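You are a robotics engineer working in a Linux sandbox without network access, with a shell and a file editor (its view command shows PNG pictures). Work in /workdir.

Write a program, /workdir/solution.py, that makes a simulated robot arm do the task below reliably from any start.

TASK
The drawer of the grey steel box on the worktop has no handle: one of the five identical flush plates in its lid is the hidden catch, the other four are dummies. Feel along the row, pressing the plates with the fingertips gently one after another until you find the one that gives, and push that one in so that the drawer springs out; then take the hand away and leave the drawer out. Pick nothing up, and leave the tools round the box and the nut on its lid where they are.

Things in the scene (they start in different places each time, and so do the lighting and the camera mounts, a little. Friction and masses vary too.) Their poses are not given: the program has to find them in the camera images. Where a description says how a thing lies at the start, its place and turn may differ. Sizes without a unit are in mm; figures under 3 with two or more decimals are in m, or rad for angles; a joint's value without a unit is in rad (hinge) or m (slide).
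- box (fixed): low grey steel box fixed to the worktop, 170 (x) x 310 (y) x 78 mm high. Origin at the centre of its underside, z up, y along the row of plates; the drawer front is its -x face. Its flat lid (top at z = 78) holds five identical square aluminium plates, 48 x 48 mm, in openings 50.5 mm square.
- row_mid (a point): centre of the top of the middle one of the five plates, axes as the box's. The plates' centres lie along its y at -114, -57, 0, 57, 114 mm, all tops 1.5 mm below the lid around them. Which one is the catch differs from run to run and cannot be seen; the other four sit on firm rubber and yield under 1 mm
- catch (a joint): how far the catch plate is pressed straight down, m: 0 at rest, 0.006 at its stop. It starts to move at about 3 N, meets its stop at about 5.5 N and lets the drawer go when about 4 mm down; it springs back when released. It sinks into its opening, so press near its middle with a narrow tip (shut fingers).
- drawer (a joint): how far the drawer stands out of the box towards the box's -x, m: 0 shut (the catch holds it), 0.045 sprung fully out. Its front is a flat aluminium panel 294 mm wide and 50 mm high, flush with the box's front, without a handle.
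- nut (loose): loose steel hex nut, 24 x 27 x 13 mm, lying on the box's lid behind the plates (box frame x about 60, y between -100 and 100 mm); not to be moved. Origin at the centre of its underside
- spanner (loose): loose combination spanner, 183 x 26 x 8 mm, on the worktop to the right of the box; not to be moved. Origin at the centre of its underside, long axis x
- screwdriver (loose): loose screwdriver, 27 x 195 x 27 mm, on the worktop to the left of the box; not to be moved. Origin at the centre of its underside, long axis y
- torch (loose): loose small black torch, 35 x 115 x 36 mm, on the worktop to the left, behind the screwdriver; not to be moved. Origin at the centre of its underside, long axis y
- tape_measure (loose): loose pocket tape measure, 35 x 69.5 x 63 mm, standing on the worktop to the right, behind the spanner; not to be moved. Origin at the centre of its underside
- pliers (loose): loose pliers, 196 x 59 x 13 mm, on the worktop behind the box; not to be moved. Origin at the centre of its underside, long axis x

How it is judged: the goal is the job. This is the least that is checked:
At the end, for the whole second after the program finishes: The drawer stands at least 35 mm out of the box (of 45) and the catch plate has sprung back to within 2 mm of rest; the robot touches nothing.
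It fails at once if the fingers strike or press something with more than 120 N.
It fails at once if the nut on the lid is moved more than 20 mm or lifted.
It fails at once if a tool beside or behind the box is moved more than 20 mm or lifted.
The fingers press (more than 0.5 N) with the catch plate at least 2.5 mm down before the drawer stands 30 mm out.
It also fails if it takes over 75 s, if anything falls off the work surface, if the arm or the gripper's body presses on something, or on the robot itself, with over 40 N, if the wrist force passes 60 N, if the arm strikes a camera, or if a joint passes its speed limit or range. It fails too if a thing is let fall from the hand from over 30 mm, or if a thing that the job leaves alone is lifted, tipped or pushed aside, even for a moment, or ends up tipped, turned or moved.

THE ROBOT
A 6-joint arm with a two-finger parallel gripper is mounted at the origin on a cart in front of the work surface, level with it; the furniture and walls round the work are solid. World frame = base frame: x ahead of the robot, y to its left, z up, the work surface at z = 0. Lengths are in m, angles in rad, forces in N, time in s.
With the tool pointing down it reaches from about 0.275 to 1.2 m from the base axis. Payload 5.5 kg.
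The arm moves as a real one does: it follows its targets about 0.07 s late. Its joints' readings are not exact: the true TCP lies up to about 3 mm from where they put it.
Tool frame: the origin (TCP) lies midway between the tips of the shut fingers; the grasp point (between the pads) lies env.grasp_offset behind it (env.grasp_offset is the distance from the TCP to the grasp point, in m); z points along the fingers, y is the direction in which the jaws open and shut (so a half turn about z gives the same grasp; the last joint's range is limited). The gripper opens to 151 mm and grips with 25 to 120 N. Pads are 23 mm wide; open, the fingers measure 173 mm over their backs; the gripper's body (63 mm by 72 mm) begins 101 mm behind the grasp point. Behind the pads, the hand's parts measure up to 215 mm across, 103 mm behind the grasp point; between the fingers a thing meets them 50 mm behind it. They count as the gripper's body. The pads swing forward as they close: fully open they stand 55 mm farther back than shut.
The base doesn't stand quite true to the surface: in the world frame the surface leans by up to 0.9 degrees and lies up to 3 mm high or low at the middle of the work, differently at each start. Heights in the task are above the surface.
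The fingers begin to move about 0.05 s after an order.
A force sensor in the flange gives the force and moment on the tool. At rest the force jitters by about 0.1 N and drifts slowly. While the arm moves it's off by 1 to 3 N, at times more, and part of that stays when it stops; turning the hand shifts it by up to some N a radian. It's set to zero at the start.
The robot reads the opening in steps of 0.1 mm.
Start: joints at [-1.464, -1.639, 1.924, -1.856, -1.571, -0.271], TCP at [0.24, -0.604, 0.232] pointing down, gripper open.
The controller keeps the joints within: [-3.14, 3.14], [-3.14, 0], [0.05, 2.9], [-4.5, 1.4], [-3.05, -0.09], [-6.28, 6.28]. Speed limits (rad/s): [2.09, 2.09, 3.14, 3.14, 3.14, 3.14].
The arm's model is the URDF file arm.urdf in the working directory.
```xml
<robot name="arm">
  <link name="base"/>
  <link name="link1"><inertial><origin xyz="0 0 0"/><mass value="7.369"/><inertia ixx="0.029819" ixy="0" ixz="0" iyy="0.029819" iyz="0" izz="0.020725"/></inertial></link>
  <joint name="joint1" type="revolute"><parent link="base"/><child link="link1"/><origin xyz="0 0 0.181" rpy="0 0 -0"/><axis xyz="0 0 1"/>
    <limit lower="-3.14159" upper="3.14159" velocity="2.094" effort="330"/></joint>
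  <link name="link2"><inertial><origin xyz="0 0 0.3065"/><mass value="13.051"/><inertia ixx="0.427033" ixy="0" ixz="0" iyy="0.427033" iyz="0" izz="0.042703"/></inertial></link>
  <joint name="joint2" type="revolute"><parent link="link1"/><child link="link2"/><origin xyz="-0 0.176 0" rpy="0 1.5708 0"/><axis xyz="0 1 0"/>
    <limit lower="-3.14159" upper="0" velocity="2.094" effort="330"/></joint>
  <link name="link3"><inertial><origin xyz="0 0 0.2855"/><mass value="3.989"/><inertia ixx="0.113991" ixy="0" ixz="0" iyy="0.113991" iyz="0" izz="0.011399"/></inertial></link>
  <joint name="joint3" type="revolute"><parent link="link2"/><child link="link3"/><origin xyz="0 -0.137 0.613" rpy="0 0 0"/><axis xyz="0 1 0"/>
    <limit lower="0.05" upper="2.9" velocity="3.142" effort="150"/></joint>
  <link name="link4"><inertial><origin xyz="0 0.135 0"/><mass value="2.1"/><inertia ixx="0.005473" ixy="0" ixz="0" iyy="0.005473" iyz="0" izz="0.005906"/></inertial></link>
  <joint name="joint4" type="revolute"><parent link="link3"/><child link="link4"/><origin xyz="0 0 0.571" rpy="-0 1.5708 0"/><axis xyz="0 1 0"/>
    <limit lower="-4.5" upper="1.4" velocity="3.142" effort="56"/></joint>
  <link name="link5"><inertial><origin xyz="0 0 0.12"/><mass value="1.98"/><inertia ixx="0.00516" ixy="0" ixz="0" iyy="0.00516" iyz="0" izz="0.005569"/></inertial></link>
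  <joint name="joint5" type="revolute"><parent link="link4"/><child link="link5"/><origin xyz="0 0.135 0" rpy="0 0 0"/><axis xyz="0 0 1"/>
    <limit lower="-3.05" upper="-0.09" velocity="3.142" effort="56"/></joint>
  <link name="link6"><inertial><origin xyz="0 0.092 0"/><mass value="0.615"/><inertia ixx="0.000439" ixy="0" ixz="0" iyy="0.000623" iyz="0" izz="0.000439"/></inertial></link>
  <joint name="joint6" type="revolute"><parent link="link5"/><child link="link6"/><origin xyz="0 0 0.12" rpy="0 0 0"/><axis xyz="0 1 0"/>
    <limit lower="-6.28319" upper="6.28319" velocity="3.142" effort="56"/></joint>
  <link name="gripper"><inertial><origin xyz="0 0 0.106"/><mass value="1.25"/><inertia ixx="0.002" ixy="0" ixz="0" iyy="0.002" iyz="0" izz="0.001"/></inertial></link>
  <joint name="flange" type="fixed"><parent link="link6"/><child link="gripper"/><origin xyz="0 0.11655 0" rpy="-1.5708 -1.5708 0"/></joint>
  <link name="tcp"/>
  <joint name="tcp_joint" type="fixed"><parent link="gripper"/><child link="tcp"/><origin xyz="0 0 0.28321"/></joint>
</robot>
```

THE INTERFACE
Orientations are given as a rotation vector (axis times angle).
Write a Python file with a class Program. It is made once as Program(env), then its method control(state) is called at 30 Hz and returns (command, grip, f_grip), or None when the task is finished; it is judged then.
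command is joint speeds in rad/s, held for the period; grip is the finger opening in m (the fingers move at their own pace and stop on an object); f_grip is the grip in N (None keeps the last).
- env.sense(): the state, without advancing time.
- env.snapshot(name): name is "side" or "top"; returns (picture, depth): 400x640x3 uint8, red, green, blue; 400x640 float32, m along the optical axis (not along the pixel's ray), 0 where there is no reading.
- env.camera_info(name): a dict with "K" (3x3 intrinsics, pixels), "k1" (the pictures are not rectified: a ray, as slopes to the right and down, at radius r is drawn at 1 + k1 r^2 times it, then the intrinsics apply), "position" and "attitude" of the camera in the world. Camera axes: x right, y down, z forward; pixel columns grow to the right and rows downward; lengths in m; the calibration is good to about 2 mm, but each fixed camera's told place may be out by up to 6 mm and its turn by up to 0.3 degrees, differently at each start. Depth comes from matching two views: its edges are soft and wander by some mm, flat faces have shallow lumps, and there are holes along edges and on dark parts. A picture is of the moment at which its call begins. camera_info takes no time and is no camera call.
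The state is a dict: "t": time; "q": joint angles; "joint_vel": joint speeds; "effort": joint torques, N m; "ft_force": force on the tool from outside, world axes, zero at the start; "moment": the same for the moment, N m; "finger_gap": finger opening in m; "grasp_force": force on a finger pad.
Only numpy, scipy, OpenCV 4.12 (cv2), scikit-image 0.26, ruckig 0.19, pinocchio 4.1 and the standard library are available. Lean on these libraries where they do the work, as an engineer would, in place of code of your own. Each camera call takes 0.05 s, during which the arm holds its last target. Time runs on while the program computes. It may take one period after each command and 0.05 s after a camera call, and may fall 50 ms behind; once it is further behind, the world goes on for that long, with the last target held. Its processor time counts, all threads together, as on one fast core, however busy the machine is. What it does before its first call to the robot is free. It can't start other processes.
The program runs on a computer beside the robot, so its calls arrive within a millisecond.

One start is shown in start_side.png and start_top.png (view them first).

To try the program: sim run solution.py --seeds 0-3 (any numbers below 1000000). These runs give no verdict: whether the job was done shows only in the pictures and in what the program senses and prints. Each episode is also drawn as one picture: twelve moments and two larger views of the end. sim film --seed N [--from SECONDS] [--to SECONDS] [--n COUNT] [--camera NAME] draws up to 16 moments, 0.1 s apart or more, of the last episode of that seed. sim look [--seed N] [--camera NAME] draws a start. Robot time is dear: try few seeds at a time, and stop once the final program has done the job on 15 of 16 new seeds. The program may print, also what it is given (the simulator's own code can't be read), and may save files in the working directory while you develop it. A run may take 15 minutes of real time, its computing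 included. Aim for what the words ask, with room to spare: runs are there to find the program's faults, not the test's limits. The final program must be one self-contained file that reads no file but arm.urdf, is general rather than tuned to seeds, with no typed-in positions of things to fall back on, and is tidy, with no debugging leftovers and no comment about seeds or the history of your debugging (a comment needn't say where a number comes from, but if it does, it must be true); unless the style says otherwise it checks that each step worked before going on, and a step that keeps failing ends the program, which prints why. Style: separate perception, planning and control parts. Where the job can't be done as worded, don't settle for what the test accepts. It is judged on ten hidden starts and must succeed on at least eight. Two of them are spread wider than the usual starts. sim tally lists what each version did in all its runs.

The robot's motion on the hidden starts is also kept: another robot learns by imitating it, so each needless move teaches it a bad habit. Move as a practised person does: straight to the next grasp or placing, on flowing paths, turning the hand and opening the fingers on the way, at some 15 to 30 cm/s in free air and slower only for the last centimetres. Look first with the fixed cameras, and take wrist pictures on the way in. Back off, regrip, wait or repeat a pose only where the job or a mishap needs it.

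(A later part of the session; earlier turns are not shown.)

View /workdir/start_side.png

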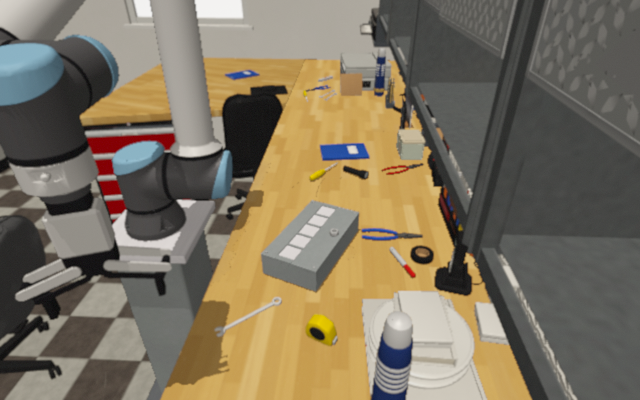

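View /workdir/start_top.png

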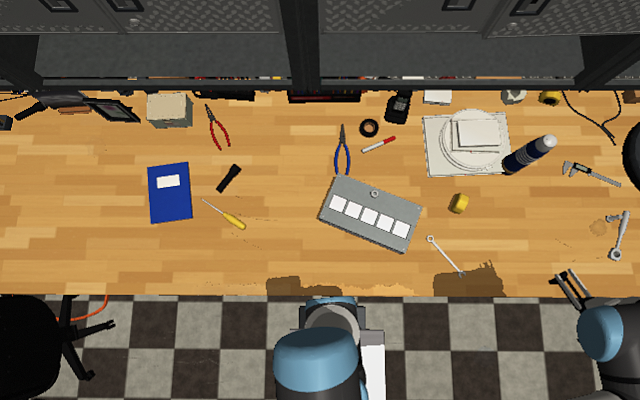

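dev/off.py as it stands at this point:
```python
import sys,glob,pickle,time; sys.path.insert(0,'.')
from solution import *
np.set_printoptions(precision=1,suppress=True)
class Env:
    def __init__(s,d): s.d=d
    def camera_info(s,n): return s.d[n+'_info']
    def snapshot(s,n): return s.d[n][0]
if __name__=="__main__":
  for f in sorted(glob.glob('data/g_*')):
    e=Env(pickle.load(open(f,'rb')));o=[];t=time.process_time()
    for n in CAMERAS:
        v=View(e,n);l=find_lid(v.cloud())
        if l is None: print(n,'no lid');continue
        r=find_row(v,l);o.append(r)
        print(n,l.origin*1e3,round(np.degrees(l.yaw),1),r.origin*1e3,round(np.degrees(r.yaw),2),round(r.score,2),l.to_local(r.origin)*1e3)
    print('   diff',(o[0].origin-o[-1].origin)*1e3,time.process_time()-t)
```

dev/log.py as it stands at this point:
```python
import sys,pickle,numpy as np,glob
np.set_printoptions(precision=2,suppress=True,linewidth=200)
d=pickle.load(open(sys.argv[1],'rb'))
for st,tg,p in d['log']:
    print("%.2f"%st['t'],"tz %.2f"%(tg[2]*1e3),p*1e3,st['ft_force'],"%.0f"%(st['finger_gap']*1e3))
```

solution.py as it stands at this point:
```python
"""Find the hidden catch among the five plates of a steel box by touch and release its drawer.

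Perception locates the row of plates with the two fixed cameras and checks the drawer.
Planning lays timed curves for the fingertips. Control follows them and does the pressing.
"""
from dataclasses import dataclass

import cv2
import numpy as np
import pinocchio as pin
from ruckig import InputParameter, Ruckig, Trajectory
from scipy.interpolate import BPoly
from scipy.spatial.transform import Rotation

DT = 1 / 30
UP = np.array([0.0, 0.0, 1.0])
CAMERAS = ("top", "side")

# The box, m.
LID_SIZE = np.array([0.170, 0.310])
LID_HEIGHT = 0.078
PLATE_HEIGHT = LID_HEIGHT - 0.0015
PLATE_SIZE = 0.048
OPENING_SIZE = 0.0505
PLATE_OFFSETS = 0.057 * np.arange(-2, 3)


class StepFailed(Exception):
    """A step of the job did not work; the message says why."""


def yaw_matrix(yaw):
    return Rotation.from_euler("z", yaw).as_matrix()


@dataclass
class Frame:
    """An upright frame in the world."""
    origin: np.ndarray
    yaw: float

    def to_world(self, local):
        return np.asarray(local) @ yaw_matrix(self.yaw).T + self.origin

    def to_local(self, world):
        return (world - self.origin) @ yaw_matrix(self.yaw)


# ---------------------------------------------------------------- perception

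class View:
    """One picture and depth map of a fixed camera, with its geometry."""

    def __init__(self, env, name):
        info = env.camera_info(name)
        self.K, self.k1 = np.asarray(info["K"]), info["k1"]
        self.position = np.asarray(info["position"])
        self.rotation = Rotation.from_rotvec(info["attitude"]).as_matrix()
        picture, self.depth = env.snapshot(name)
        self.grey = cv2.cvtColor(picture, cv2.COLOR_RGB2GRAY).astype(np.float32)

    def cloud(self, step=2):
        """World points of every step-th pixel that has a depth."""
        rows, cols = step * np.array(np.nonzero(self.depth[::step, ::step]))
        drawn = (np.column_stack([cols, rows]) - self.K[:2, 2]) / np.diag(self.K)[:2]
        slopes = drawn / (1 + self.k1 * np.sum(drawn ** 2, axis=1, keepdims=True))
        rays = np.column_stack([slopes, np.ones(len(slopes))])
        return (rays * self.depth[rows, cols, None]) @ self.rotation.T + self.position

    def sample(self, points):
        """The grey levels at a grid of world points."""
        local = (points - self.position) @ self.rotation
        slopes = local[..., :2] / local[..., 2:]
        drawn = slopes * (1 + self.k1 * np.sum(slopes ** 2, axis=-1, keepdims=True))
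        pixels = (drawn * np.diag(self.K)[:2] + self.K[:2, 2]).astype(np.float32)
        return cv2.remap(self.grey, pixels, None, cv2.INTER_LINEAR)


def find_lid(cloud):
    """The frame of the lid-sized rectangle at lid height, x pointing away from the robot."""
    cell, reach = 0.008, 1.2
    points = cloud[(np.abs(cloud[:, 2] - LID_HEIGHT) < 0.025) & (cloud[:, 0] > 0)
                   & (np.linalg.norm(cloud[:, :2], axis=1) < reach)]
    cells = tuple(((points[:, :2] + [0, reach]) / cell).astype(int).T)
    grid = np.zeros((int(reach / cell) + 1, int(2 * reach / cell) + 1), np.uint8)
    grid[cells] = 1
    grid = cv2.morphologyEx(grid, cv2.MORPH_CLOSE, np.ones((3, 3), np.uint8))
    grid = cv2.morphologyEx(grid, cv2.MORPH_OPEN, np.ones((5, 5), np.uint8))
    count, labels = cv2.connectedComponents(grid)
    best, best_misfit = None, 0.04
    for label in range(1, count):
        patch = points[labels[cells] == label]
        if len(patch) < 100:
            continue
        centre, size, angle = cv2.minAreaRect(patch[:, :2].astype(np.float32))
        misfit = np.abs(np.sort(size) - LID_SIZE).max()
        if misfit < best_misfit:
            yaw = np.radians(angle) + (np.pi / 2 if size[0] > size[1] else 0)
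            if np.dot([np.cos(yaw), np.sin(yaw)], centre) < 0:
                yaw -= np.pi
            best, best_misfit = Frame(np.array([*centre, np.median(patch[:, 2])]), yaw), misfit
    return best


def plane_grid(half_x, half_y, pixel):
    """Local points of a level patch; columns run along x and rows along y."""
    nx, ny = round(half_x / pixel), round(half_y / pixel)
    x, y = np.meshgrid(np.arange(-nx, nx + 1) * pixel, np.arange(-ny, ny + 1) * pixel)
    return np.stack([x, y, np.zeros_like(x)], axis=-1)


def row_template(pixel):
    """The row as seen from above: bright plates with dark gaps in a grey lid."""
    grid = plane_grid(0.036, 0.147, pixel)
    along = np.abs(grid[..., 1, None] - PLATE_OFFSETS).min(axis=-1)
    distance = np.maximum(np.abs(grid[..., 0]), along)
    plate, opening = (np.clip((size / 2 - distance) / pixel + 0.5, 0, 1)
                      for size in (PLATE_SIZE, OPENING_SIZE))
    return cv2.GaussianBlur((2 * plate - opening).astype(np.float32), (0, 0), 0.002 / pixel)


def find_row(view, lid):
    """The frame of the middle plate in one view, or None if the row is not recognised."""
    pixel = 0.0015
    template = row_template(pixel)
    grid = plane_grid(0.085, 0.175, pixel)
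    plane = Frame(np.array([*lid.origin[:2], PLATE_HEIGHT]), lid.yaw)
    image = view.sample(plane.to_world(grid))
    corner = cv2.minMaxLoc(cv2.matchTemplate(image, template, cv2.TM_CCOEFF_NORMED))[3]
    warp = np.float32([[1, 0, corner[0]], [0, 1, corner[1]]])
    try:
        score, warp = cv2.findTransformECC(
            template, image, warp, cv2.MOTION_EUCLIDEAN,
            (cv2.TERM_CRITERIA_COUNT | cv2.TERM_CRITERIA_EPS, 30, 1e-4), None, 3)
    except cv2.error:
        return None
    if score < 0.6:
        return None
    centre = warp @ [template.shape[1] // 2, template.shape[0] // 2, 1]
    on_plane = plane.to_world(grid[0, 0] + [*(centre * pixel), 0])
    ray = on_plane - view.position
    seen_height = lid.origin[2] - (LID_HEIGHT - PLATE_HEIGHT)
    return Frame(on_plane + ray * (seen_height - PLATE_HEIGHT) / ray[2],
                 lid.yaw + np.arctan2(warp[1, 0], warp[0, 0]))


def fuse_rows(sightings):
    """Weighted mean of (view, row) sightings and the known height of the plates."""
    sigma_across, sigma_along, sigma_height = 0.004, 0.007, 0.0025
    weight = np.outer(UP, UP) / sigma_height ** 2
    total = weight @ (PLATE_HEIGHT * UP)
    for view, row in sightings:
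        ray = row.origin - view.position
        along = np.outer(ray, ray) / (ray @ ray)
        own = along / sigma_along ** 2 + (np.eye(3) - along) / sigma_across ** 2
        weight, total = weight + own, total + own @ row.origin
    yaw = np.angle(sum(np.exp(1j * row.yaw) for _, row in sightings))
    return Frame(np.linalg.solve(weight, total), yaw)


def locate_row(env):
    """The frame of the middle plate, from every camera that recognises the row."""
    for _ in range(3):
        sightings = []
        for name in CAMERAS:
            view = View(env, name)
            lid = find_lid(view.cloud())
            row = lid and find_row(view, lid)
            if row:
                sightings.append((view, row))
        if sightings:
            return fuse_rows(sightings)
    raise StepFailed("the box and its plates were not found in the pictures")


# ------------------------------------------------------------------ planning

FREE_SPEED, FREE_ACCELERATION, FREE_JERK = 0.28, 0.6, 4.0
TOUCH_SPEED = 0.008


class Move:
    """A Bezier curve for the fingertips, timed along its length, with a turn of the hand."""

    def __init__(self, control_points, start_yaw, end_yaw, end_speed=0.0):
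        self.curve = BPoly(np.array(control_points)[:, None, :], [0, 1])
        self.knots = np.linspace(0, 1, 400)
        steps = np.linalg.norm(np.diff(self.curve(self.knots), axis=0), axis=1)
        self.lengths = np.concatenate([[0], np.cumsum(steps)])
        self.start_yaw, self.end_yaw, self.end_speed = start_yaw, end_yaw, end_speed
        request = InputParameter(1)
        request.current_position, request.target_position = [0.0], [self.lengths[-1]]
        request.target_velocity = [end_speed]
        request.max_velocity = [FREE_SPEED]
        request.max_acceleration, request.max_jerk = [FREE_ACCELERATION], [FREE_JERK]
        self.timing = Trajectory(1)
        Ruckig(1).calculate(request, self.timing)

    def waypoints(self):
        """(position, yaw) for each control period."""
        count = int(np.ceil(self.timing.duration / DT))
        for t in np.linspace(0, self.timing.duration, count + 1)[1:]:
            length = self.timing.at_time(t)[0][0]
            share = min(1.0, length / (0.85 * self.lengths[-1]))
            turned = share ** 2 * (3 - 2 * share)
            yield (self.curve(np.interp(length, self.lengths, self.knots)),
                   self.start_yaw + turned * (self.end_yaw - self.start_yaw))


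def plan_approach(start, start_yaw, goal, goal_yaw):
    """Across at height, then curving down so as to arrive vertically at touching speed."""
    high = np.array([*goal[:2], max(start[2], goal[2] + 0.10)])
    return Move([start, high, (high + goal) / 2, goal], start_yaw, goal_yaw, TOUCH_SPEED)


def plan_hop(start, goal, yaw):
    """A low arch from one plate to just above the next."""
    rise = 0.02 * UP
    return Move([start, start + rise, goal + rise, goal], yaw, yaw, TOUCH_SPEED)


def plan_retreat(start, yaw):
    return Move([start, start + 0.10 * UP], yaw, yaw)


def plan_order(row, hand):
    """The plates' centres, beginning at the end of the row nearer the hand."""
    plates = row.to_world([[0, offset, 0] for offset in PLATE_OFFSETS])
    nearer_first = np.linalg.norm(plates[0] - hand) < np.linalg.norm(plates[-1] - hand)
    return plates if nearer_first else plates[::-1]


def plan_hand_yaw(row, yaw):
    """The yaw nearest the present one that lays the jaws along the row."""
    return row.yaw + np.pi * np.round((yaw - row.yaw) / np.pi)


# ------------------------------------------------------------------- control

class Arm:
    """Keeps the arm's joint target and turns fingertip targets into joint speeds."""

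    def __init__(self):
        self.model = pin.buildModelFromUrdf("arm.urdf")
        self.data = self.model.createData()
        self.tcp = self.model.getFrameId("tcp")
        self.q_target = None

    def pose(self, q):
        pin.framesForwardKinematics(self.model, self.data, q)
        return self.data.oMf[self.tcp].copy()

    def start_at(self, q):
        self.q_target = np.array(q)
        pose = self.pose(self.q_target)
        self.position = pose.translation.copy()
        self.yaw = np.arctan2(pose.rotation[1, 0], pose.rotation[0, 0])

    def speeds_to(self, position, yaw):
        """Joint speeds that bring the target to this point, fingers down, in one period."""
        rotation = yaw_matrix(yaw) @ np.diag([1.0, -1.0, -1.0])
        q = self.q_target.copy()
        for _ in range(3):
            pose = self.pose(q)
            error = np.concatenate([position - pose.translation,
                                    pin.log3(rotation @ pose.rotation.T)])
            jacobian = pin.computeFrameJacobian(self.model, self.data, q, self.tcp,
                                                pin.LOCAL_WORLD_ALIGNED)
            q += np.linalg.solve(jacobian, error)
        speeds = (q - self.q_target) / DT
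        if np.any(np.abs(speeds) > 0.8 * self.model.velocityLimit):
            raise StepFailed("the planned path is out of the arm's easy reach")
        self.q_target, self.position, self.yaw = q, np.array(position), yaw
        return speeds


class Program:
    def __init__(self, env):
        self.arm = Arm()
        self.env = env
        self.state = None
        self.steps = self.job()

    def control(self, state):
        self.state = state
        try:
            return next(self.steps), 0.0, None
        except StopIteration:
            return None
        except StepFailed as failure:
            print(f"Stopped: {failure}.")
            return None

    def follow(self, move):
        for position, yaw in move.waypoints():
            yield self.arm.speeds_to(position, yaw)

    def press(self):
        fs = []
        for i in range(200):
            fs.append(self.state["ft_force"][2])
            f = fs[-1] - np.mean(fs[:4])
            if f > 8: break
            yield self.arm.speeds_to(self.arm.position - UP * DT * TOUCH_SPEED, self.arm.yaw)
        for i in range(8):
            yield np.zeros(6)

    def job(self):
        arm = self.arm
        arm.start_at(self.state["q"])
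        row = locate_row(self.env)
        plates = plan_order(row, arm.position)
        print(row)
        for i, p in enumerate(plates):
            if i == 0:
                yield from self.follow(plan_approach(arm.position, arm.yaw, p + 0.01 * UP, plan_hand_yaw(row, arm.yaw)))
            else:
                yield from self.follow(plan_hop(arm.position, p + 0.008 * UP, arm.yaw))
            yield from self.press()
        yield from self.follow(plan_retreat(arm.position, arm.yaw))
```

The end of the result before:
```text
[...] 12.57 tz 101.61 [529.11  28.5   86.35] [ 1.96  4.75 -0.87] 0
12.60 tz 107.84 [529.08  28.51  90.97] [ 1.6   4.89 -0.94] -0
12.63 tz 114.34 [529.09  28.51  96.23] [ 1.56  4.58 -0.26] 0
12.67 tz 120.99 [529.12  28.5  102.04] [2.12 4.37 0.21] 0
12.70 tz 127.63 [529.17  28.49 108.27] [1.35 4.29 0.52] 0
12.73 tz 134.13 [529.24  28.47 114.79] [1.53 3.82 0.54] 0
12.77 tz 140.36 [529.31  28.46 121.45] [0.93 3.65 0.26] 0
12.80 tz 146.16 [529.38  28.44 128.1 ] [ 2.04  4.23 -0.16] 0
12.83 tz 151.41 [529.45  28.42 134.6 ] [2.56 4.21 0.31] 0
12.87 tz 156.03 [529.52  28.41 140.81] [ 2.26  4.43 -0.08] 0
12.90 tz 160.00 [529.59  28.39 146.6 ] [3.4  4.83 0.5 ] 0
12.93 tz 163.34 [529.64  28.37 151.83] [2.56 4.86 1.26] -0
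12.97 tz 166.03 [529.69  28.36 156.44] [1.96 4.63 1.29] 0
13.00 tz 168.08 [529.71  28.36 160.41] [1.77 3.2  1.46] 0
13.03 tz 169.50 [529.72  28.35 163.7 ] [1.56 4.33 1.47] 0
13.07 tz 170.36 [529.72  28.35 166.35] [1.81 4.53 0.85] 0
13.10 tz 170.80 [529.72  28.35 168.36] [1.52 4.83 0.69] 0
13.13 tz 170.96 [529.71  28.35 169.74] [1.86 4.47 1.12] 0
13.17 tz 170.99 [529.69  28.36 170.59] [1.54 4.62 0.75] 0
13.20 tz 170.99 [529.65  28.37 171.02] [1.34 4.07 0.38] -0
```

```bash
cd /workdir; cat > dev/drawer.py <<'E'
import sys; sys.path[:0]=['.','dev']
from off import *
ims=[]
for f in sys.argv[1:]:
    d=pickle.load(open(f,'rb')); row=[]
    for n in CAMERAS:
        first=[s for m,s in d['shots'] if m==n][0]
        v0=View(Env({n:[first],n+'_info':d[n+'_info']}),n); v1=View(Env(d),n)
        lid=find_lid(v0.cloud()); r=find_row(v0,lid)
        for v in (v0,v1):
            p=r.to_local(v.cloud(1)); p=p[(abs(p[:,1])<.14)&(p[:,0]<0)&(p[:,0]>-.2)&(p[:,2]<.03)]
            im=np.zeros((240,400),np.uint8)
            im[np.clip(((.03-p[:,2])*2000).astype(int),0,239),((p[:,0]+.2)*2000).astype(int)]=255
            im[:,260]=100; im[:,170]=100; im[-1]=100; im[:,-1]=200
            row.append(im)
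    ims.append(np.hstack(row))
cv2.imwrite('pics/drawer.png',np.vstack(ims))
E
python3 dev/drawer.py data/r_*
```

View /workdir/pics/drawer.png

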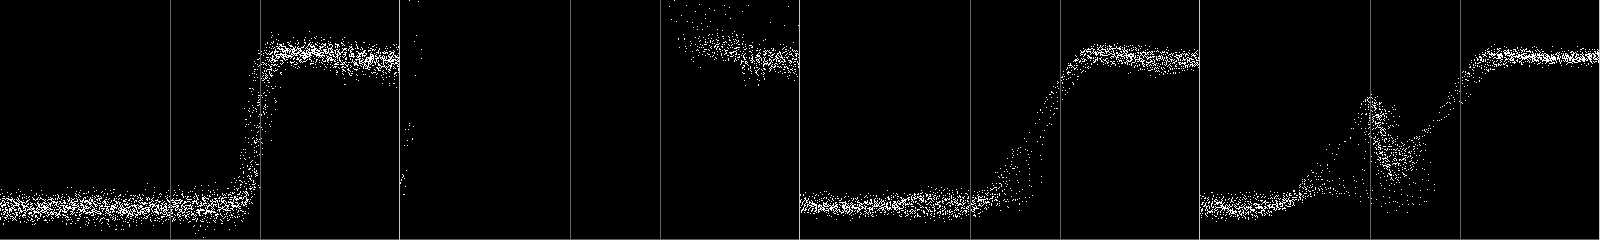

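```bash
cd /workdir; python3 - <<'E'
s=open('solution.py').read()
s=s.replace('''PLATE_OFFSETS = 0.057 * np.arange(-2, 3)
''','''PLATE_OFFSETS = 0.057 * np.arange(-2, 3)
ROW_TO_FRONT = 0.070
''')
a=s.index("def locate_row(env)"); b=s.index("# ------------------------------------------------------------------ planning")
s=s[:a]+'''def drawer_travel(view, row):
    """How far the top edge of the drawer's front stands out in one view; 0 if it is not seen."""
    x, y, z = row.to_local(view.cloud(step=1)).T
    out = -x - ROW_TO_FRONT
    edge = out[(out > 0.02) & (out < 0.07) & (np.abs(y) < 0.14) & (z > -0.035) & (z < -0.010)]
    return np.median(edge) if len(edge) >= 40 else 0.0


class Perception:
    """Answers the job's two questions with the fixed cameras."""

    def __init__(self, env):
        self.env = env
        self.rows = {}  # The row as each camera sees it, calibration error included.

    def locate_row(self):
        """The frame of the middle plate, from every camera that recognises the row."""
        for _ in range(3):
            sightings = []
            for name in CAMERAS:
                view = View(self.env, name)
                lid = find_lid(view.cloud())
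                row = lid and find_row(view, lid)
                if row:
                    sightings.append((view, row))
                    self.rows[name] = row
            if sightings:
                fused = fuse_rows(sightings)
                self.rows = {name: self.rows.get(name, fused) for name in CAMERAS}
                return fused
        raise StepFailed("the box and its plates were not found in the pictures")

    def drawer_is_out(self):
        return any(drawer_travel(View(self.env, name), self.rows[name]) > 0.035
                   for name in CAMERAS)


'''+s[b:]
s=s.replace('CAMERAS = ("top", "side")','CAMERAS = ("side", "top")')
s=s.replace('''TOUCH_SPEED = 0.008
''','''TOUCH_SPEED = 0.009
FIRST_CLEARANCE = 0.012  # Above a plate whose height has only been seen.
NEXT_CLEARANCE = 0.0045  # Above the height at which the last plate was felt.

# Aims relative to the plates' centres, one per pass along the row. The shifted ones are for
# when no plate gives, which means that the fingertips have been landing on the rims.
AIMS = 0.008 * np.array([[0, 0], [1, 1], [-1, -1], [1, -1], [-1, 1]])
''')
s=s.replace("self.start_yaw, self.end_yaw, self.end_speed = start_yaw, end_yaw, end_speed","self.start_yaw, self.end_yaw = start_yaw, end_yaw")
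s=s.replace('''def plan_order(row, hand):
    """The plates' centres, beginning at the end of the row nearer the hand."""
    plates = row.to_world([[0, offset, 0] for offset in PLATE_OFFSETS])''','''def plan_pass(row, aim, hand):
    """The points to press, beginning at the end of the row nearer the hand."""
    plates = row.to_world([[aim[0], aim[1] + offset, 0] for offset in PLATE_OFFSETS])''')
s=s.replace('''def plan_retreat(start, yaw):
''','''def plan_retreat(start, yaw):
    """Straight up, clear of the box and the drawer."""
''')
s=s.replace('''class Arm:''','''TOUCH_FORCE = 1.8      # N: the fingertips are on a plate.
FIRM_FORCE = 8.5       # N: a plate that bears this without sinking is a dummy.
STOP_FORCE = 14.0      # N: the most that is put on a plate that sinks.
GIVE_DEPTH = 0.002     # Further than a dummy yields.
PUSH_DEPTH = 0.0055    # Past the catch's release and short of its stop.
SEARCH_DEPTH = 0.030   # The longest descent in search of a plate.
BUMP_FORCE = 25.0      # N: a collision in free air.


@dataclass
class Feel:
    """What one press found: the height of the plate's top and whether it gave."""
    height: float
    gave: bool


class Arm:''')
s=s[:s.index("class Program:")]+'''class Program:
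    """The job, written as generators that yield one joint-speed command per period."""

    def __init__(self, env):
        self.arm = Arm()
        self.perception = Perception(env)
        self.state = None
        self.steps = self.job()

    def control(self, state):
        self.state = state
        speeds = next(self.steps, None)
        return None if speeds is None else (speeds, 0.0, None)

    def job(self):
        self.arm.start_at(self.state["q"])
        try:
            row = self.perception.locate_row()
            catch = yield from self.find_catch(row)
            yield from self.leave_drawer_out(catch)
            print("Done: the drawer is out.")
        except StepFailed as failure:
            print(f"Stopped: {failure}.")
            if self.arm.position[2] < LID_HEIGHT + 0.03:
                yield from self.retreat()

    def find_catch(self, row):
        """Press the plates in turn until one gives; return the point on its top."""
        arm, feel = self.arm, None
        for aim in AIMS:
            for plate in plan_pass(row, aim, arm.position):
                if feel is None:
                    yield from self.follow(plan_approach(
                        arm.position, arm.yaw, plate + FIRST_CLEARANCE * UP,
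                        plan_hand_yaw(row, arm.yaw)))
                    if self.state["finger_gap"] > 0.003:
                        raise StepFailed("the fingers did not shut")
                else:
                    above = np.array([*plate[:2], feel.height + NEXT_CLEARANCE])
                    yield from self.follow(plan_hop(arm.position, above, arm.yaw))
                feel = yield from self.press(PUSH_DEPTH)
                if feel.gave:
                    return np.array([*plate[:2], feel.height])
        raise StepFailed("none of the plates gave")

    def leave_drawer_out(self, catch):
        """Take the hand away and look; if the drawer is still in, push the catch to its stop."""
        arm = self.arm
        for presses_left in (2, 1, 0):
            yield from self.retreat()
            if self.perception.drawer_is_out():
                return
            if presses_left:
                yield from self.follow(Move([arm.position, catch + NEXT_CLEARANCE * UP],
                                            arm.yaw, arm.yaw, TOUCH_SPEED))
                yield from self.press(2 * PUSH_DEPTH)
        raise StepFailed("a plate gave, but the drawer was not seen to come out")

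    def follow(self, move):
        for position, yaw in move.waypoints():
            if np.linalg.norm(self.state["ft_force"]) > BUMP_FORCE and not self.is_rising(position):
                raise StepFailed("the hand met something on its way")
            yield self.arm.speeds_to(position, yaw)

    def is_rising(self, position):
        return position[2] > self.arm.position[2]

    def retreat(self):
        yield from self.follow(plan_retreat(self.arm.position, self.arm.yaw))

    def press(self, depth):
        """Lower the fingertips until the plate proves firm or has sunk by depth; return a Feel.

        The sensor's offset changes with every move, so it is measured on the way down. The
        descent slows as the force builds, which keeps the arm's lag from overshooting.
        """
        arm = self.arm
        floor = arm.position[2] - SEARCH_DEPTH
        free_readings = [self.state["ft_force"][2]]
        top = arm.height(self.state["q"])
        while arm.position[2] > floor:
            reading, height = self.state["ft_force"][2], arm.height(self.state["q"])
            force = reading - np.median(free_readings[-15:])
            settling = len(free_readings) < 6 and force < 2 * TOUCH_FORCE
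            if force < TOUCH_FORCE or settling:
                free_readings.append(reading)
                top = height
            gave = top - height > GIVE_DEPTH
            if force > (STOP_FORCE if gave else FIRM_FORCE):
                return Feel(top, gave)
            if gave and top - height > depth:
                return Feel(top, gave)
            speed = TOUCH_SPEED * np.clip((FIRM_FORCE + 1.5 - force) / FIRM_FORCE, 0.25, 1)
            yield arm.speeds_to(arm.position - speed * DT * UP, arm.yaw)
        raise StepFailed("the fingertips found no plate where it was seen")
'''
s=s.replace('''            if gave and top - height > depth:
                return Feel(top, gave)
''','''            if gave and arm.position[2] < top - depth:
                while arm.height(self.state["q"]) > arm.position[2] + 0.0004 and force < STOP_FORCE:
                    yield np.zeros(6)
                return Feel(top, gave)
''') if 0 else s
s=s.replace('''    def start_at(self, q):''','''    def height(self, q):
        return self.pose(q).translation[2]

    def start_at(self, q):''')
s=s.replace("PUSH_DEPTH = 0.0055 ","PUSH_DEPTH = 0.0052 ")
s=s.replace('''            if force > (STOP_FORCE if gave else FIRM_FORCE):
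                return Feel(top, gave)
            if gave and top - height > depth:
                return Feel(top, gave)
''','''            if force > (STOP_FORCE if gave else FIRM_FORCE) or top - height > depth:
                return Feel(top, gave)
''')
s=s.replace('''            if np.linalg.norm(self.state["ft_force"]) > BUMP_FORCE and not self.is_rising(position):
                raise StepFailed("the hand met something on its way")
            yield self.arm.speeds_to(position, yaw)

    def is_rising(self, position):
        return position[2] > self.arm.position[2]

    def retreat(self):
        yield from self.follow(plan_retreat(self.arm.position, self.arm.yaw))
''','''            rising = position[2] > self.arm.position[2]
            if not rising and np.linalg.norm(self.state["ft_force"]) > BUMP_FORCE:
                raise StepFailed("the hand met something on its way")
            yield self.arm.speeds_to(position, yaw)

    def retreat(self):
        for position, yaw in plan_retreat(self.arm.position, self.arm.yaw).waypoints():
            yield self.arm.speeds_to(position, yaw)
''')
open('solution.py','w').write(s)
E
cat >> dev/wrap.py <<'E'
    def press(s,depth):
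        i=len(s.log)
        f=yield from super().press(depth)
        s.marks=getattr(s,'marks',[])+[(i,len(s.log),f)]
        print("  press t=%.2f n=%d top=%.2f sunk=%.2f gave=%s"%(s.state['t'],len(s.log)-i,f.height*1e3,(f.height-s.arm.height(s.state['q']))*1e3,f.gave))
        return f
_dt=drawer_travel
def drawer_travel(v,r):
    x=_dt(v,r); print("  drawer %.1f"%(x*1e3)); return x
_fr=fuse_rows
def fuse_rows(ss):
    r=_fr(ss); print("  row",np.round(r.origin*1e3,1),round(np.degrees(r.yaw),1),[np.round((b.origin-r.origin)*1e3,1) for a,b in ss]); return r
E
rm data/r_*; cat solution.py dev/wrap.py > dev/logged.py; sim run dev/logged.py --seeds 2-5
```

```text
seed 2: ran (13.58 s)
  peaks (forces smoothed over 0.04 s; joint_speed as a share of its limit): {'wrist_N': 13.4, 'joint_speed': 0.24}
  printed:
      row [ 489.8 -101.9   76.6] -37.0 [array([-1.4,  5.2, -6. ]), array([-0. , -0.3,  9.6])]
      press t=4.43 n=56 top=73.60 sunk=0.94 gave=False
      press t=5.90 n=18 top=74.17 sunk=0.74 gave=False
      press t=7.37 n=18 top=74.74 sunk=0.71 gave=False
      press t=8.83 n=18 top=75.32 sunk=0.67 gave=False
      press t=11.13 n=43 top=76.19 sunk=5.38 gave=True
      drawer 40.7
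    Done: the drawer is out.
    data/r_1799214605816.pkl t 12.13
seed 3: ran (9.42 s)
  peaks (forces smoothed over 0.04 s; joint_speed as a share of its limit): {'wrist_N': 12.62, 'joint_speed': 0.26}
  printed:
      row [440.  -42.   74.2] -0.6 [array([ 1.4,  5.8, -9. ]), array([-2.2, -0.5, -0.8])]
      press t=4.53 n=54 top=71.80 sunk=0.93 gave=False
      press t=6.97 n=47 top=72.07 sunk=5.28 gave=True
      drawer 40.0
    Done: the drawer is out.
    data/r_1799214599461.pkl t 7.97
seed 4: ran (13.78 s)
  peaks (forces smoothed over 0.04 s; joint_speed as a share of its limit): {'wrist_N': 12.76, 'joint_speed': 0.27}
  printed:
      row [487.9  48.9  77.1] 18.6 [array([ 1.9, -8.3,  6.5]), array([-1. ,  2.3, -2.8])]
      press t=4.23 n=33 top=81.02 sunk=0.88 gave=False
      press t=5.80 n=21 top=80.99 sunk=0.93 gave=False
      press t=7.37 n=21 top=80.67 sunk=0.66 gave=False
      press t=8.90 n=20 top=80.65 sunk=0.67 gave=False
      press t=11.33 n=47 top=80.92 sunk=5.33 gave=True
      drawer 38.5
    Done: the drawer is out.
    data/r_1799214605480.pkl t 12.33
seed 5: ran (15.43 s)
  peaks (forces smoothed over 0.04 s; joint_speed as a share of its limit): {'wrist_N': 18.91, 'joint_speed': 0.29}
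  printed:
      row [523.  165.5  76.1] 6.1 [array([-2.1,  3.7,  1.3]), array([  2.9,  -1.3, -10.1])]
      press t=5.77 n=68 top=76.63 sunk=5.20 gave=True
      drawer 0.0
      drawer 0.0
      press t=9.37 n=47 top=76.60 sunk=6.23 gave=True
      drawer 0.0
      drawer 0.0
      press t=12.93 n=46 top=76.59 sunk=6.24 gave=True
      drawer 0.0
      drawer 0.0
    Stopped: a plate gave, but the drawer was not seen to come out.
    data/r_1799214612475.pkl t 13.93
seed 2 drawn, picture: /workdir/pics/film_13_2.png
seed 3 drawn, picture: /workdir/pics/film_13_3.png
seed 4 drawn, picture: /workdir/pics/film_13_4.png
seed 5 drawn, picture: /workdir/pics/film_13_5.png
4 run
```

View /workdir/pics/film_13_5.png

```bash
cd /workdir; python3 dev/drawer.py data/r_*; python3 dev/log.py data/r_1799214612475.pkl | awk 'NR>95 && NR<180'
```

View /workdir/pics/drawer.png

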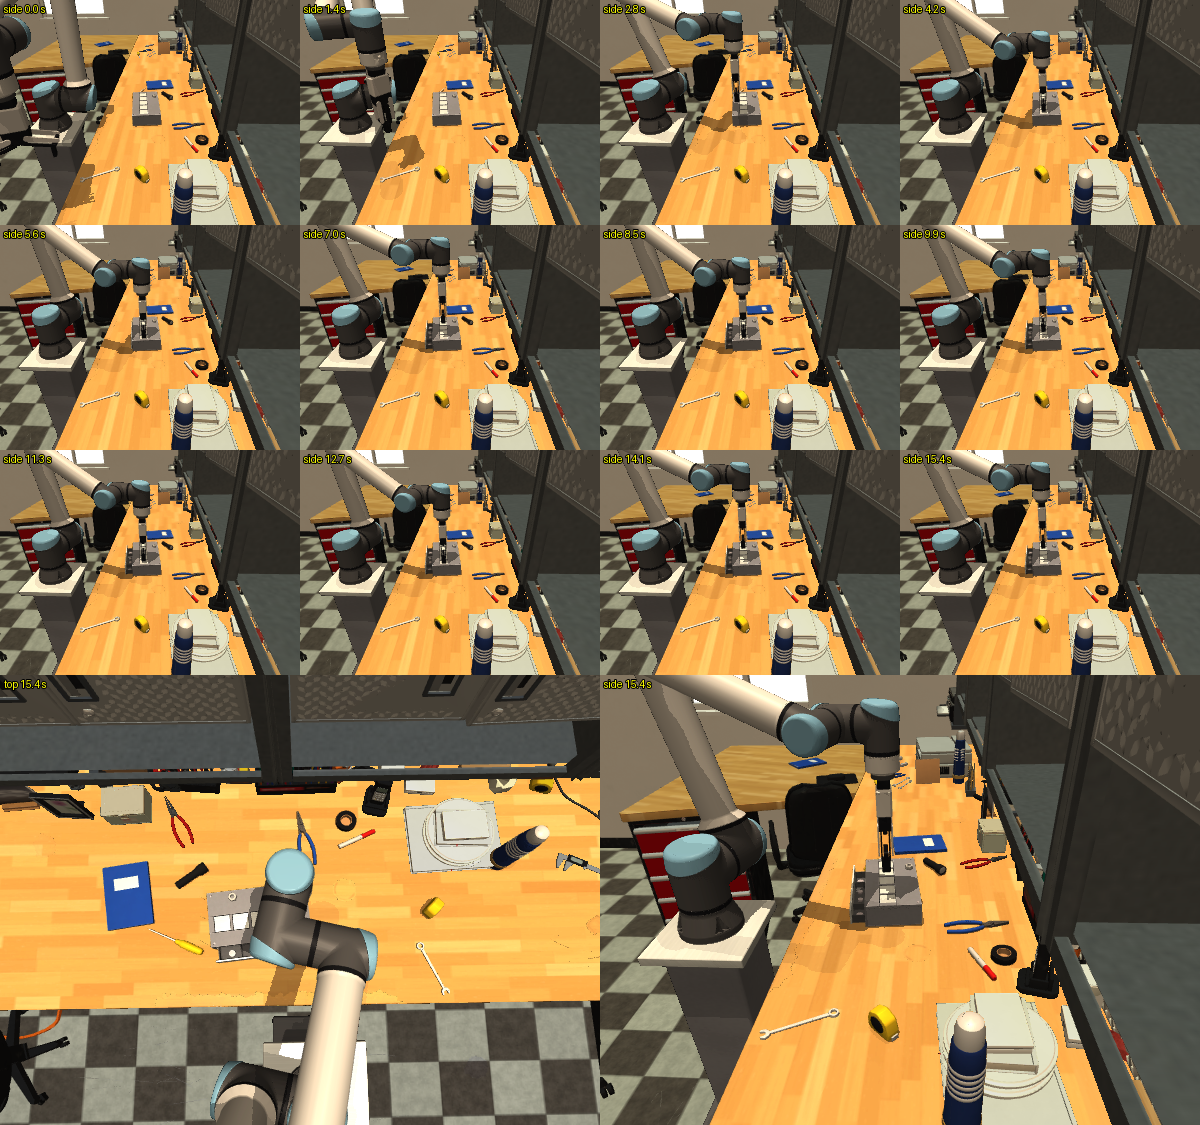

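```text
3.27 tz 95.05 [534.71  51.92 105.91] [-2.27 -1.97  0.  ] -0
3.30 tz 92.60 [534.77  52.16 101.5 ] [-1.5 -2.5  0.9] -0
3.33 tz 90.81 [534.84  52.26  97.82] [-1.88 -2.91 -0.01] -0
3.37 tz 89.61 [534.86  52.29  94.77] [-1.28 -2.2  -0.44] -0
3.40 tz 88.85 [534.82  52.3   92.38] [-1.52 -3.02 -1.12] 0
3.43 tz 88.38 [534.81  52.29  90.62] [-1.86 -2.97 -1.06] 0
3.47 tz 88.06 [534.82  52.28  89.39] [-1.82 -2.93 -1.19] 0
3.50 tz 87.76 [534.86  52.26  88.62] [-1.27 -3.07 -1.03] 0
3.53 tz 87.46 [534.92  52.24  88.16] [-1.54 -2.78 -0.48] 0
3.57 tz 87.16 [534.99  52.22  87.85] [-1.29 -2.81 -0.23] -0
3.60 tz 86.86 [535.05  52.21  87.6 ] [-1.71 -2.71 -0.14] -0
3.63 tz 86.56 [535.1   52.2   87.34] [-1.62 -2.65 -0.18] 0
3.67 tz 86.26 [535.12  52.19  87.08] [-1.38 -2.64 -0.14] -0
3.70 tz 85.96 [535.14  52.19  86.8 ] [-1.29 -2.68  0.06] 0
3.73 tz 85.66 [535.15  52.19  86.51] [-1.38 -2.7  -0.34] 0
3.77 tz 85.36 [535.15  52.19  86.22] [-1.58 -3.23  0.12] -0
3.80 tz 85.06 [535.15  52.19  85.92] [-1.44 -3.26  0.06] 0
3.83 tz 84.76 [535.15  52.18  85.62] [-1.47 -3.28 -0.14] 0
3.87 tz 84.46 [535.15  52.18  85.32] [-1.57 -3.23 -0.03] 0
3.90 tz 84.16 [535.15  52.19  85.02] [-1.73 -2.91 -0.14] -0
3.93 tz 83.86 [535.15  52.19  84.73] [-1.69 -3.34  0.19] 0
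3.97 tz 83.56 [535.15  52.19  84.42] [-1.8  -3.02  0.64] 0
4.00 tz 83.26 [535.15  52.19  84.13] [-1.42 -2.95  0.2 ] 0
4.03 tz 82.96 [535.15  52.19  83.82] [-1.38 -3.2   0.65] -0
4.07 tz 82.66 [535.15  52.19  83.53] [-1.52 -2.98  0.76] -0
4.10 tz 82.36 [535.15  52.19  83.22] [-1.56 -2.97  0.72] 0
4.13 tz 82.06 [535.15  52.18  82.93] [-1.8  -2.81  0.23] -0
4.17 tz 81.76 [535.15  52.18  82.63] [-1.62 -3.02  0.54] -0
4.20 tz 81.46 [535.15  52.18  82.33] [-1.73 -3.14  0.47] -0
4.23 tz 81.16 [535.15  52.18  82.03] [-1.69 -3.1   0.46] 0
4.27 tz 80.86 [535.15  52.19  81.73] [-1.44 -2.93  0.21] -0
4.30 tz 80.56 [535.15  52.19  81.43] [-1.91 -3.06  0.57] 0
4.33 tz 80.26 [535.15  52.19  81.12] [-1.61 -2.76  0.53] 0
4.37 tz 79.96 [535.15  52.19  80.83] [-1.24 -2.91  0.5 ] -0
4.40 tz 79.66 [535.15  52.18  80.53] [-1.05 -2.96  0.86] 0
4.43 tz 79.36 [535.15  52.19  80.22] [-1.11 -2.89  0.78] -0
4.47 tz 79.06 [535.15  52.19  79.92] [-1.51 -2.46  0.84] 0
4.50 tz 78.76 [535.15  52.18  79.63] [-1.28 -2.56  0.65] 0
4.53 tz 78.46 [535.15  52.19  79.33] [-1.63 -2.81  0.8 ] 0
4.57 tz 78.16 [535.15  52.19  79.03] [-1.27 -2.79  0.8 ] 0
4.60 tz 77.86 [535.15  52.19  78.73] [-1.28 -3.02  0.78] -0
4.63 tz 77.56 [535.15  52.19  78.43] [-0.89 -2.98  0.54] 0
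4.67 tz 77.26 [535.15  52.18  78.13] [-0.99 -2.58  0.67] 0
4.70 tz 76.96 [535.15  52.19  77.83] [-1.22 -3.1   0.83] 0
4.73 tz 76.66 [535.15  52.18  77.53] [-1.1  -2.44  0.72] 0
4.77 tz 76.36 [535.15  52.18  77.22] [-1.46 -3.07  0.49] 0
4.80 tz 76.06 [535.15  52.19  76.93] [-1.16 -2.91  0.08] 0
4.83 tz 75.76 [535.15  52.18  76.63] [-1.13 -2.91  0.49] 0
4.87 tz 75.57 [535.2   52.18  76.39] [-4.05 -2.49  5.42] 0
4.90 tz 75.38 [535.2   52.18  76.14] [-3.72 -2.2   5.27] 0
4.93 tz 75.18 [535.2   52.18  75.9 ] [-4.08 -2.33  5.16] 0
4.97 tz 75.00 [535.2   52.18  75.7 ] [-4.06 -2.12  5.59] 0
5.00 tz 74.82 [535.21  52.19  75.51] [-4.13 -2.16  5.68] 0
5.03 tz 74.64 [535.21  52.19  75.32] [-4.06 -1.79  5.71] 0
5.07 tz 74.48 [535.21  52.19  75.14] [-4.18 -1.96  6.09] 0
5.10 tz 74.31 [535.21  52.19  74.97] [-4.1  -1.45  5.98] 0
5.13 tz 74.15 [535.21  52.19  74.8 ] [-4.29 -2.05  5.99] 0
5.17 tz 73.99 [535.21  52.19  74.63] [-4.13 -1.91  6.25] 0
5.20 tz 73.84 [535.21  52.19  74.47] [-4.55 -1.77  6.52] 0
5.23 tz 73.68 [535.21  52.19  74.31] [-4.13 -2.01  6.25] 0
5.27 tz 73.53 [535.21  52.2   74.15] [-4.21 -1.81  6.31] 0
5.30 tz 73.36 [535.21  52.19  74.  ] [-4.   -1.91  6.01] 0
5.33 tz 73.21 [535.21  52.2   73.85] [-4.35 -2.02  6.38] 0
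5.37 tz 73.04 [535.21  52.2   73.69] [-4.14 -2.14  6.06] 0
5.40 tz 72.86 [535.22  52.2   73.53] [-4.25 -1.98  5.59] 0
5.43 tz 72.70 [535.21  52.2   73.37] [-4.11 -2.01  6.24] 0
5.47 tz 72.54 [535.22  52.2   73.21] [-4.18 -2.1   5.94] 0
5.50 tz 72.37 [535.22  52.2   73.04] [-4.03 -2.08  5.97] 0
5.53 tz 72.22 [535.21  52.2   72.87] [-4.15 -2.23  6.46] 0
5.57 tz 71.97 [535.22  52.2   72.7 ] [-2.8  -2.72  3.75] 0
5.60 tz 71.74 [535.21  52.21  72.5 ] [-2.56 -2.44  4.14] 0
5.63 tz 71.52 [535.22  52.21  72.32] [-3.4  -2.55  4.39] 0
5.67 tz 71.29 [535.22  52.21  72.1 ] [-3.33 -2.47  4.33] 0
5.70 tz 71.07 [535.22  52.21  71.87] [-2.94 -2.55  4.44] 0
5.73 tz 70.86 [535.22  52.21  71.65] [-2.99 -2.23  4.89] 0
5.77 tz 70.89 [535.22  52.21  71.42] [-3.29 -2.32  4.94] 0
5.80 tz 71.05 [535.22  52.21  71.21] [-3.17 -2.46  5.02] 0
5.83 tz 71.49 [535.21  52.22  71.09] [-3.16 -2.51  4.9 ] 0
5.87 tz 72.35 [535.21  52.22  71.11] [-2.87 -2.45  4.89] 0
5.90 tz 73.77 [535.16  52.23  71.31] [-2.67 -2.48  4.43] 0
5.93 tz 75.82 [535.15  52.23  71.83] [-2.81 -2.33  4.05] 0
5.97 tz 78.51 [535.14  52.23  72.76] [-2.19 -2.37  3.3 ] 0
6.00 tz 81.85 [535.12  52.23  74.23] [-1.26 -2.54  2.29] 0
6.03 tz 85.82 [535.11  52.22  76.31] [-0.68 -2.7   0.64] 0
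```

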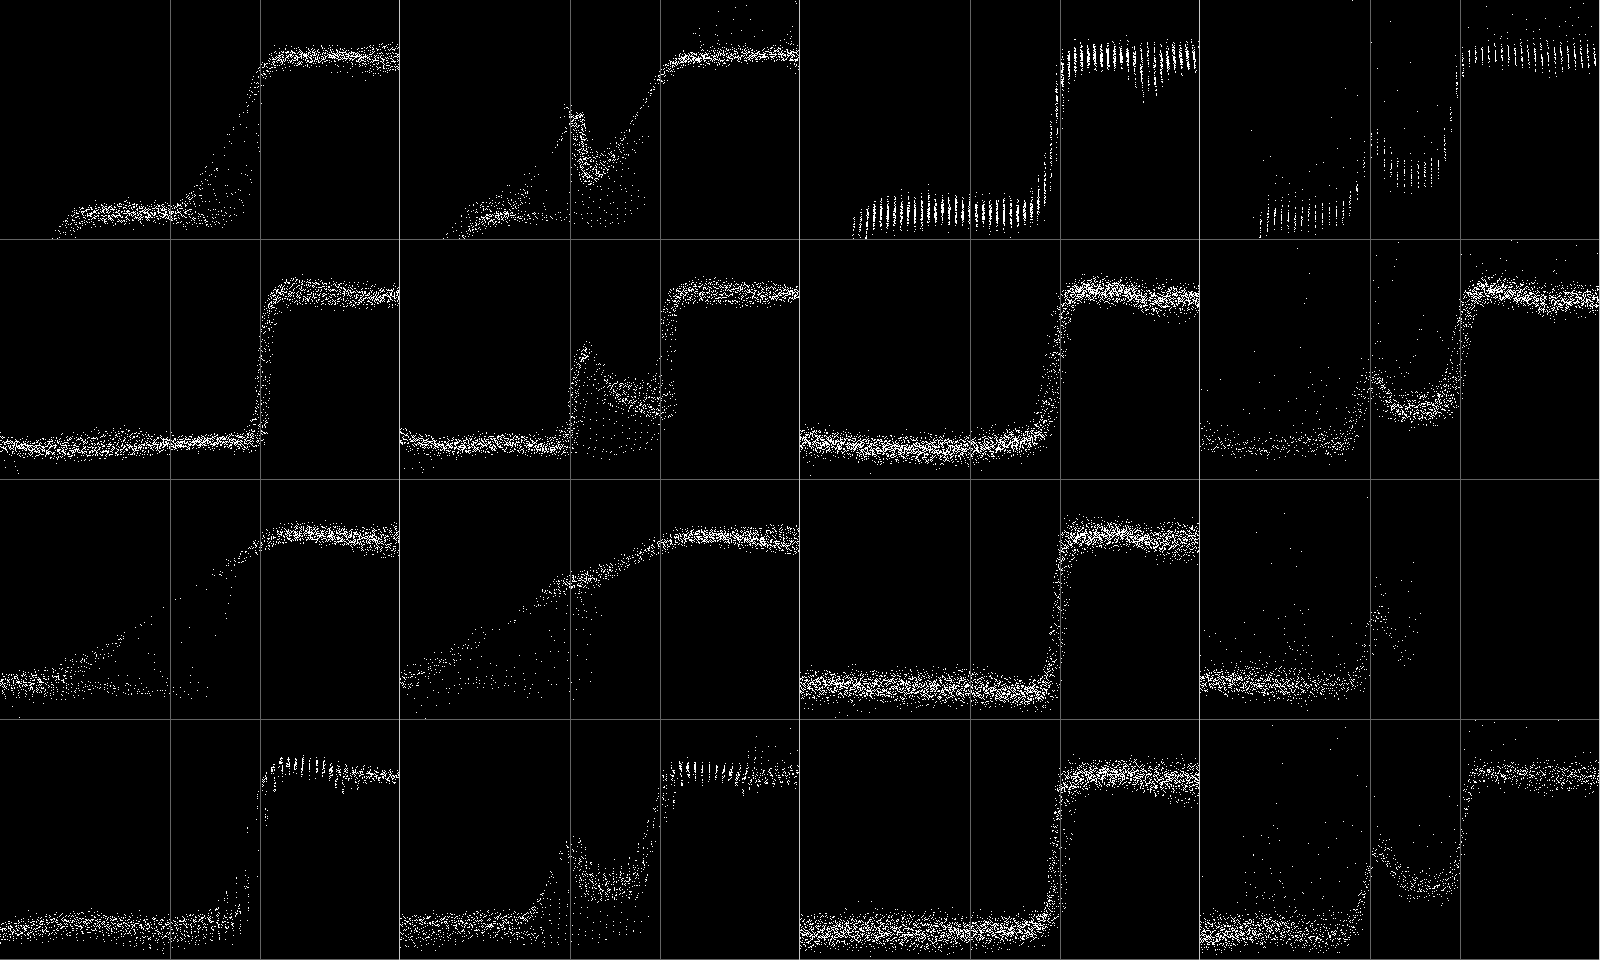

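```bash
cd /workdir; python3 - <<'E'
s=open('solution.py').read()
a=s.index("    def sample(self, points):"); b=s.index("def find_lid")
s=s[:a]+'''    def project(self, points):
        """The pixels and depths at which world points appear."""
        local = (points - self.position) @ self.rotation
        slopes = local[..., :2] / local[..., 2:]
        drawn = slopes * (1 + self.k1 * np.sum(slopes ** 2, axis=-1, keepdims=True))
        return (drawn * np.diag(self.K)[:2] + self.K[:2, 2]).astype(np.float32), local[..., 2]


'''+s[b:]
s=s.replace("    image = view.sample(plane.to_world(grid))\n","    image = cv2.remap(view.grey, view.project(plane.to_world(grid))[0], None, cv2.INTER_LINEAR)\n")
a=s.index("def drawer_travel"); b=s.index("# ------------------------------------------------------------------ planning")
s=s[:a]+'''def drawer_evidence(before, after, row):
    """The share of the sight lines through an open drawer's outer end that are now cut short.

    Only lines that were free before and are not hidden by the arm count.
    """
    margin = 0.012
    y, z = np.meshgrid(np.linspace(-0.13, 0.13, 53), np.linspace(-0.055, -0.025, 7))
    outer_end = np.stack([np.full_like(y, -ROW_TO_FRONT - 0.040), y, z], axis=-1)
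    pixels, expected = before.project(row.to_world(outer_end))
    was, now = (cv2.remap(view.depth, pixels, None, cv2.INTER_NEAREST) for view in (before, after))
    usable = (was > expected + margin) & (now > expected - 0.08)
    return np.mean((was - now)[usable] > margin) if usable.sum() >= 30 else 0.0


class Perception:
    """Answers the job's two questions with the fixed cameras."""

    def __init__(self, env):
        self.env = env
        self.first_look = {}  # Per camera: its view of the shut box and the row in that view.

    def locate_row(self):
        """The frame of the middle plate, from every camera that recognises the row."""
        for _ in range(3):
            for name in CAMERAS:
                view = View(self.env, name)
                lid = find_lid(view.cloud())
                row = lid and find_row(view, lid)
                if row:
                    self.first_look[name] = (view, row)
            if self.first_look:
                return fuse_rows(self.first_look.values())
        raise StepFailed("the box and its plates were not found in the pictures")

    def drawer_is_out(self):
        return any(drawer_evidence(before, View(self.env, name), row) > 0.5
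                   for name, (before, row) in self.first_look.items())


'''+s[b:]
s=s.replace('''    def cloud(self, step=2):
        """World points of every step-th pixel that has a depth."""
        rows, cols = step * np.array(np.nonzero(self.depth[::step, ::step]))''','''    def cloud(self):
        """World points of the pixels that have a depth, from every second row and column."""
        rows, cols = 2 * np.array(np.nonzero(self.depth[::2, ::2]))''')
open('solution.py','w').write(s)
w=open('dev/wrap.py').read()
w=w.replace('''_dt=drawer_travel
def drawer_travel(v,r):
    x=_dt(v,r); print("  drawer %.1f"%(x*1e3)); return x''','''_dt=drawer_evidence
def drawer_evidence(*a):
    x=_dt(*a); print("  drawer %.2f"%x); return x''')
open('dev/wrap.py','w').write(w)
E
cat > dev/ev.py <<'E'
import sys; sys.path[:0]=['.','dev']
from off import *
for f in sorted(glob.glob('data/*.pkl')):
    d=pickle.load(open(f,'rb')); o=[]
    for n in CAMERAS:
        first=[s for m,s in d['shots'] if m==n][0] if 'shots' in d else d[n][1]
        v0=View(Env({n:[first],n+'_info':d[n+'_info']}),n); v1=View(Env(d),n)
        lid=find_lid(v0.cloud()); r=find_row(v0,lid)
        o.append("%s %.2f (lid misfit ok, yaw %.0f)"%(n,drawer_evidence(v0,v1,r),np.degrees(r.yaw)))
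    print(f,*o)
E
python3 dev/ev.py
```

```text
data/g_1799214333699.pkl side 0.01 (lid misfit ok, yaw -1) top 0.00 (lid misfit ok, yaw -1)
data/g_1799214333925.pkl side 0.09 (lid misfit ok, yaw -22) top 0.02 (lid misfit ok, yaw -23)
data/g_1799214333947.pkl side 0.01 (lid misfit ok, yaw -5) top 0.00 (lid misfit ok, yaw -5)
data/g_1799214336893.pkl side 0.00 (lid misfit ok, yaw -36) top 0.00 (lid misfit ok, yaw -38)
data/g_1799214345282.pkl side 0.02 (lid misfit ok, yaw -5) top 0.00 (lid misfit ok, yaw -4)
data/g_1799214345409.pkl side 0.04 (lid misfit ok, yaw 6) top 0.01 (lid misfit ok, yaw 6)
data/g_1799214345645.pkl side 0.00 (lid misfit ok, yaw 19) top 0.00 (lid misfit ok, yaw 18)
data/g_1799214348516.pkl side 0.13 (lid misfit ok, yaw -29) top 0.00 (lid misfit ok, yaw -30)
data/r_1799214599461.pkl side 1.00 (lid misfit ok, yaw -1) top 1.00 (lid misfit ok, yaw -1)
data/r_1799214605480.pkl side 1.00 (lid misfit ok, yaw 19) top 0.98 (lid misfit ok, yaw 18)
data/r_1799214605816.pkl side 1.00 (lid misfit ok, yaw -36) top 1.00 (lid misfit ok, yaw -38)
data/r_1799214612475.pkl side 1.00 (lid misfit ok, yaw 6) top 1.00 (lid misfit ok, yaw 6)
```

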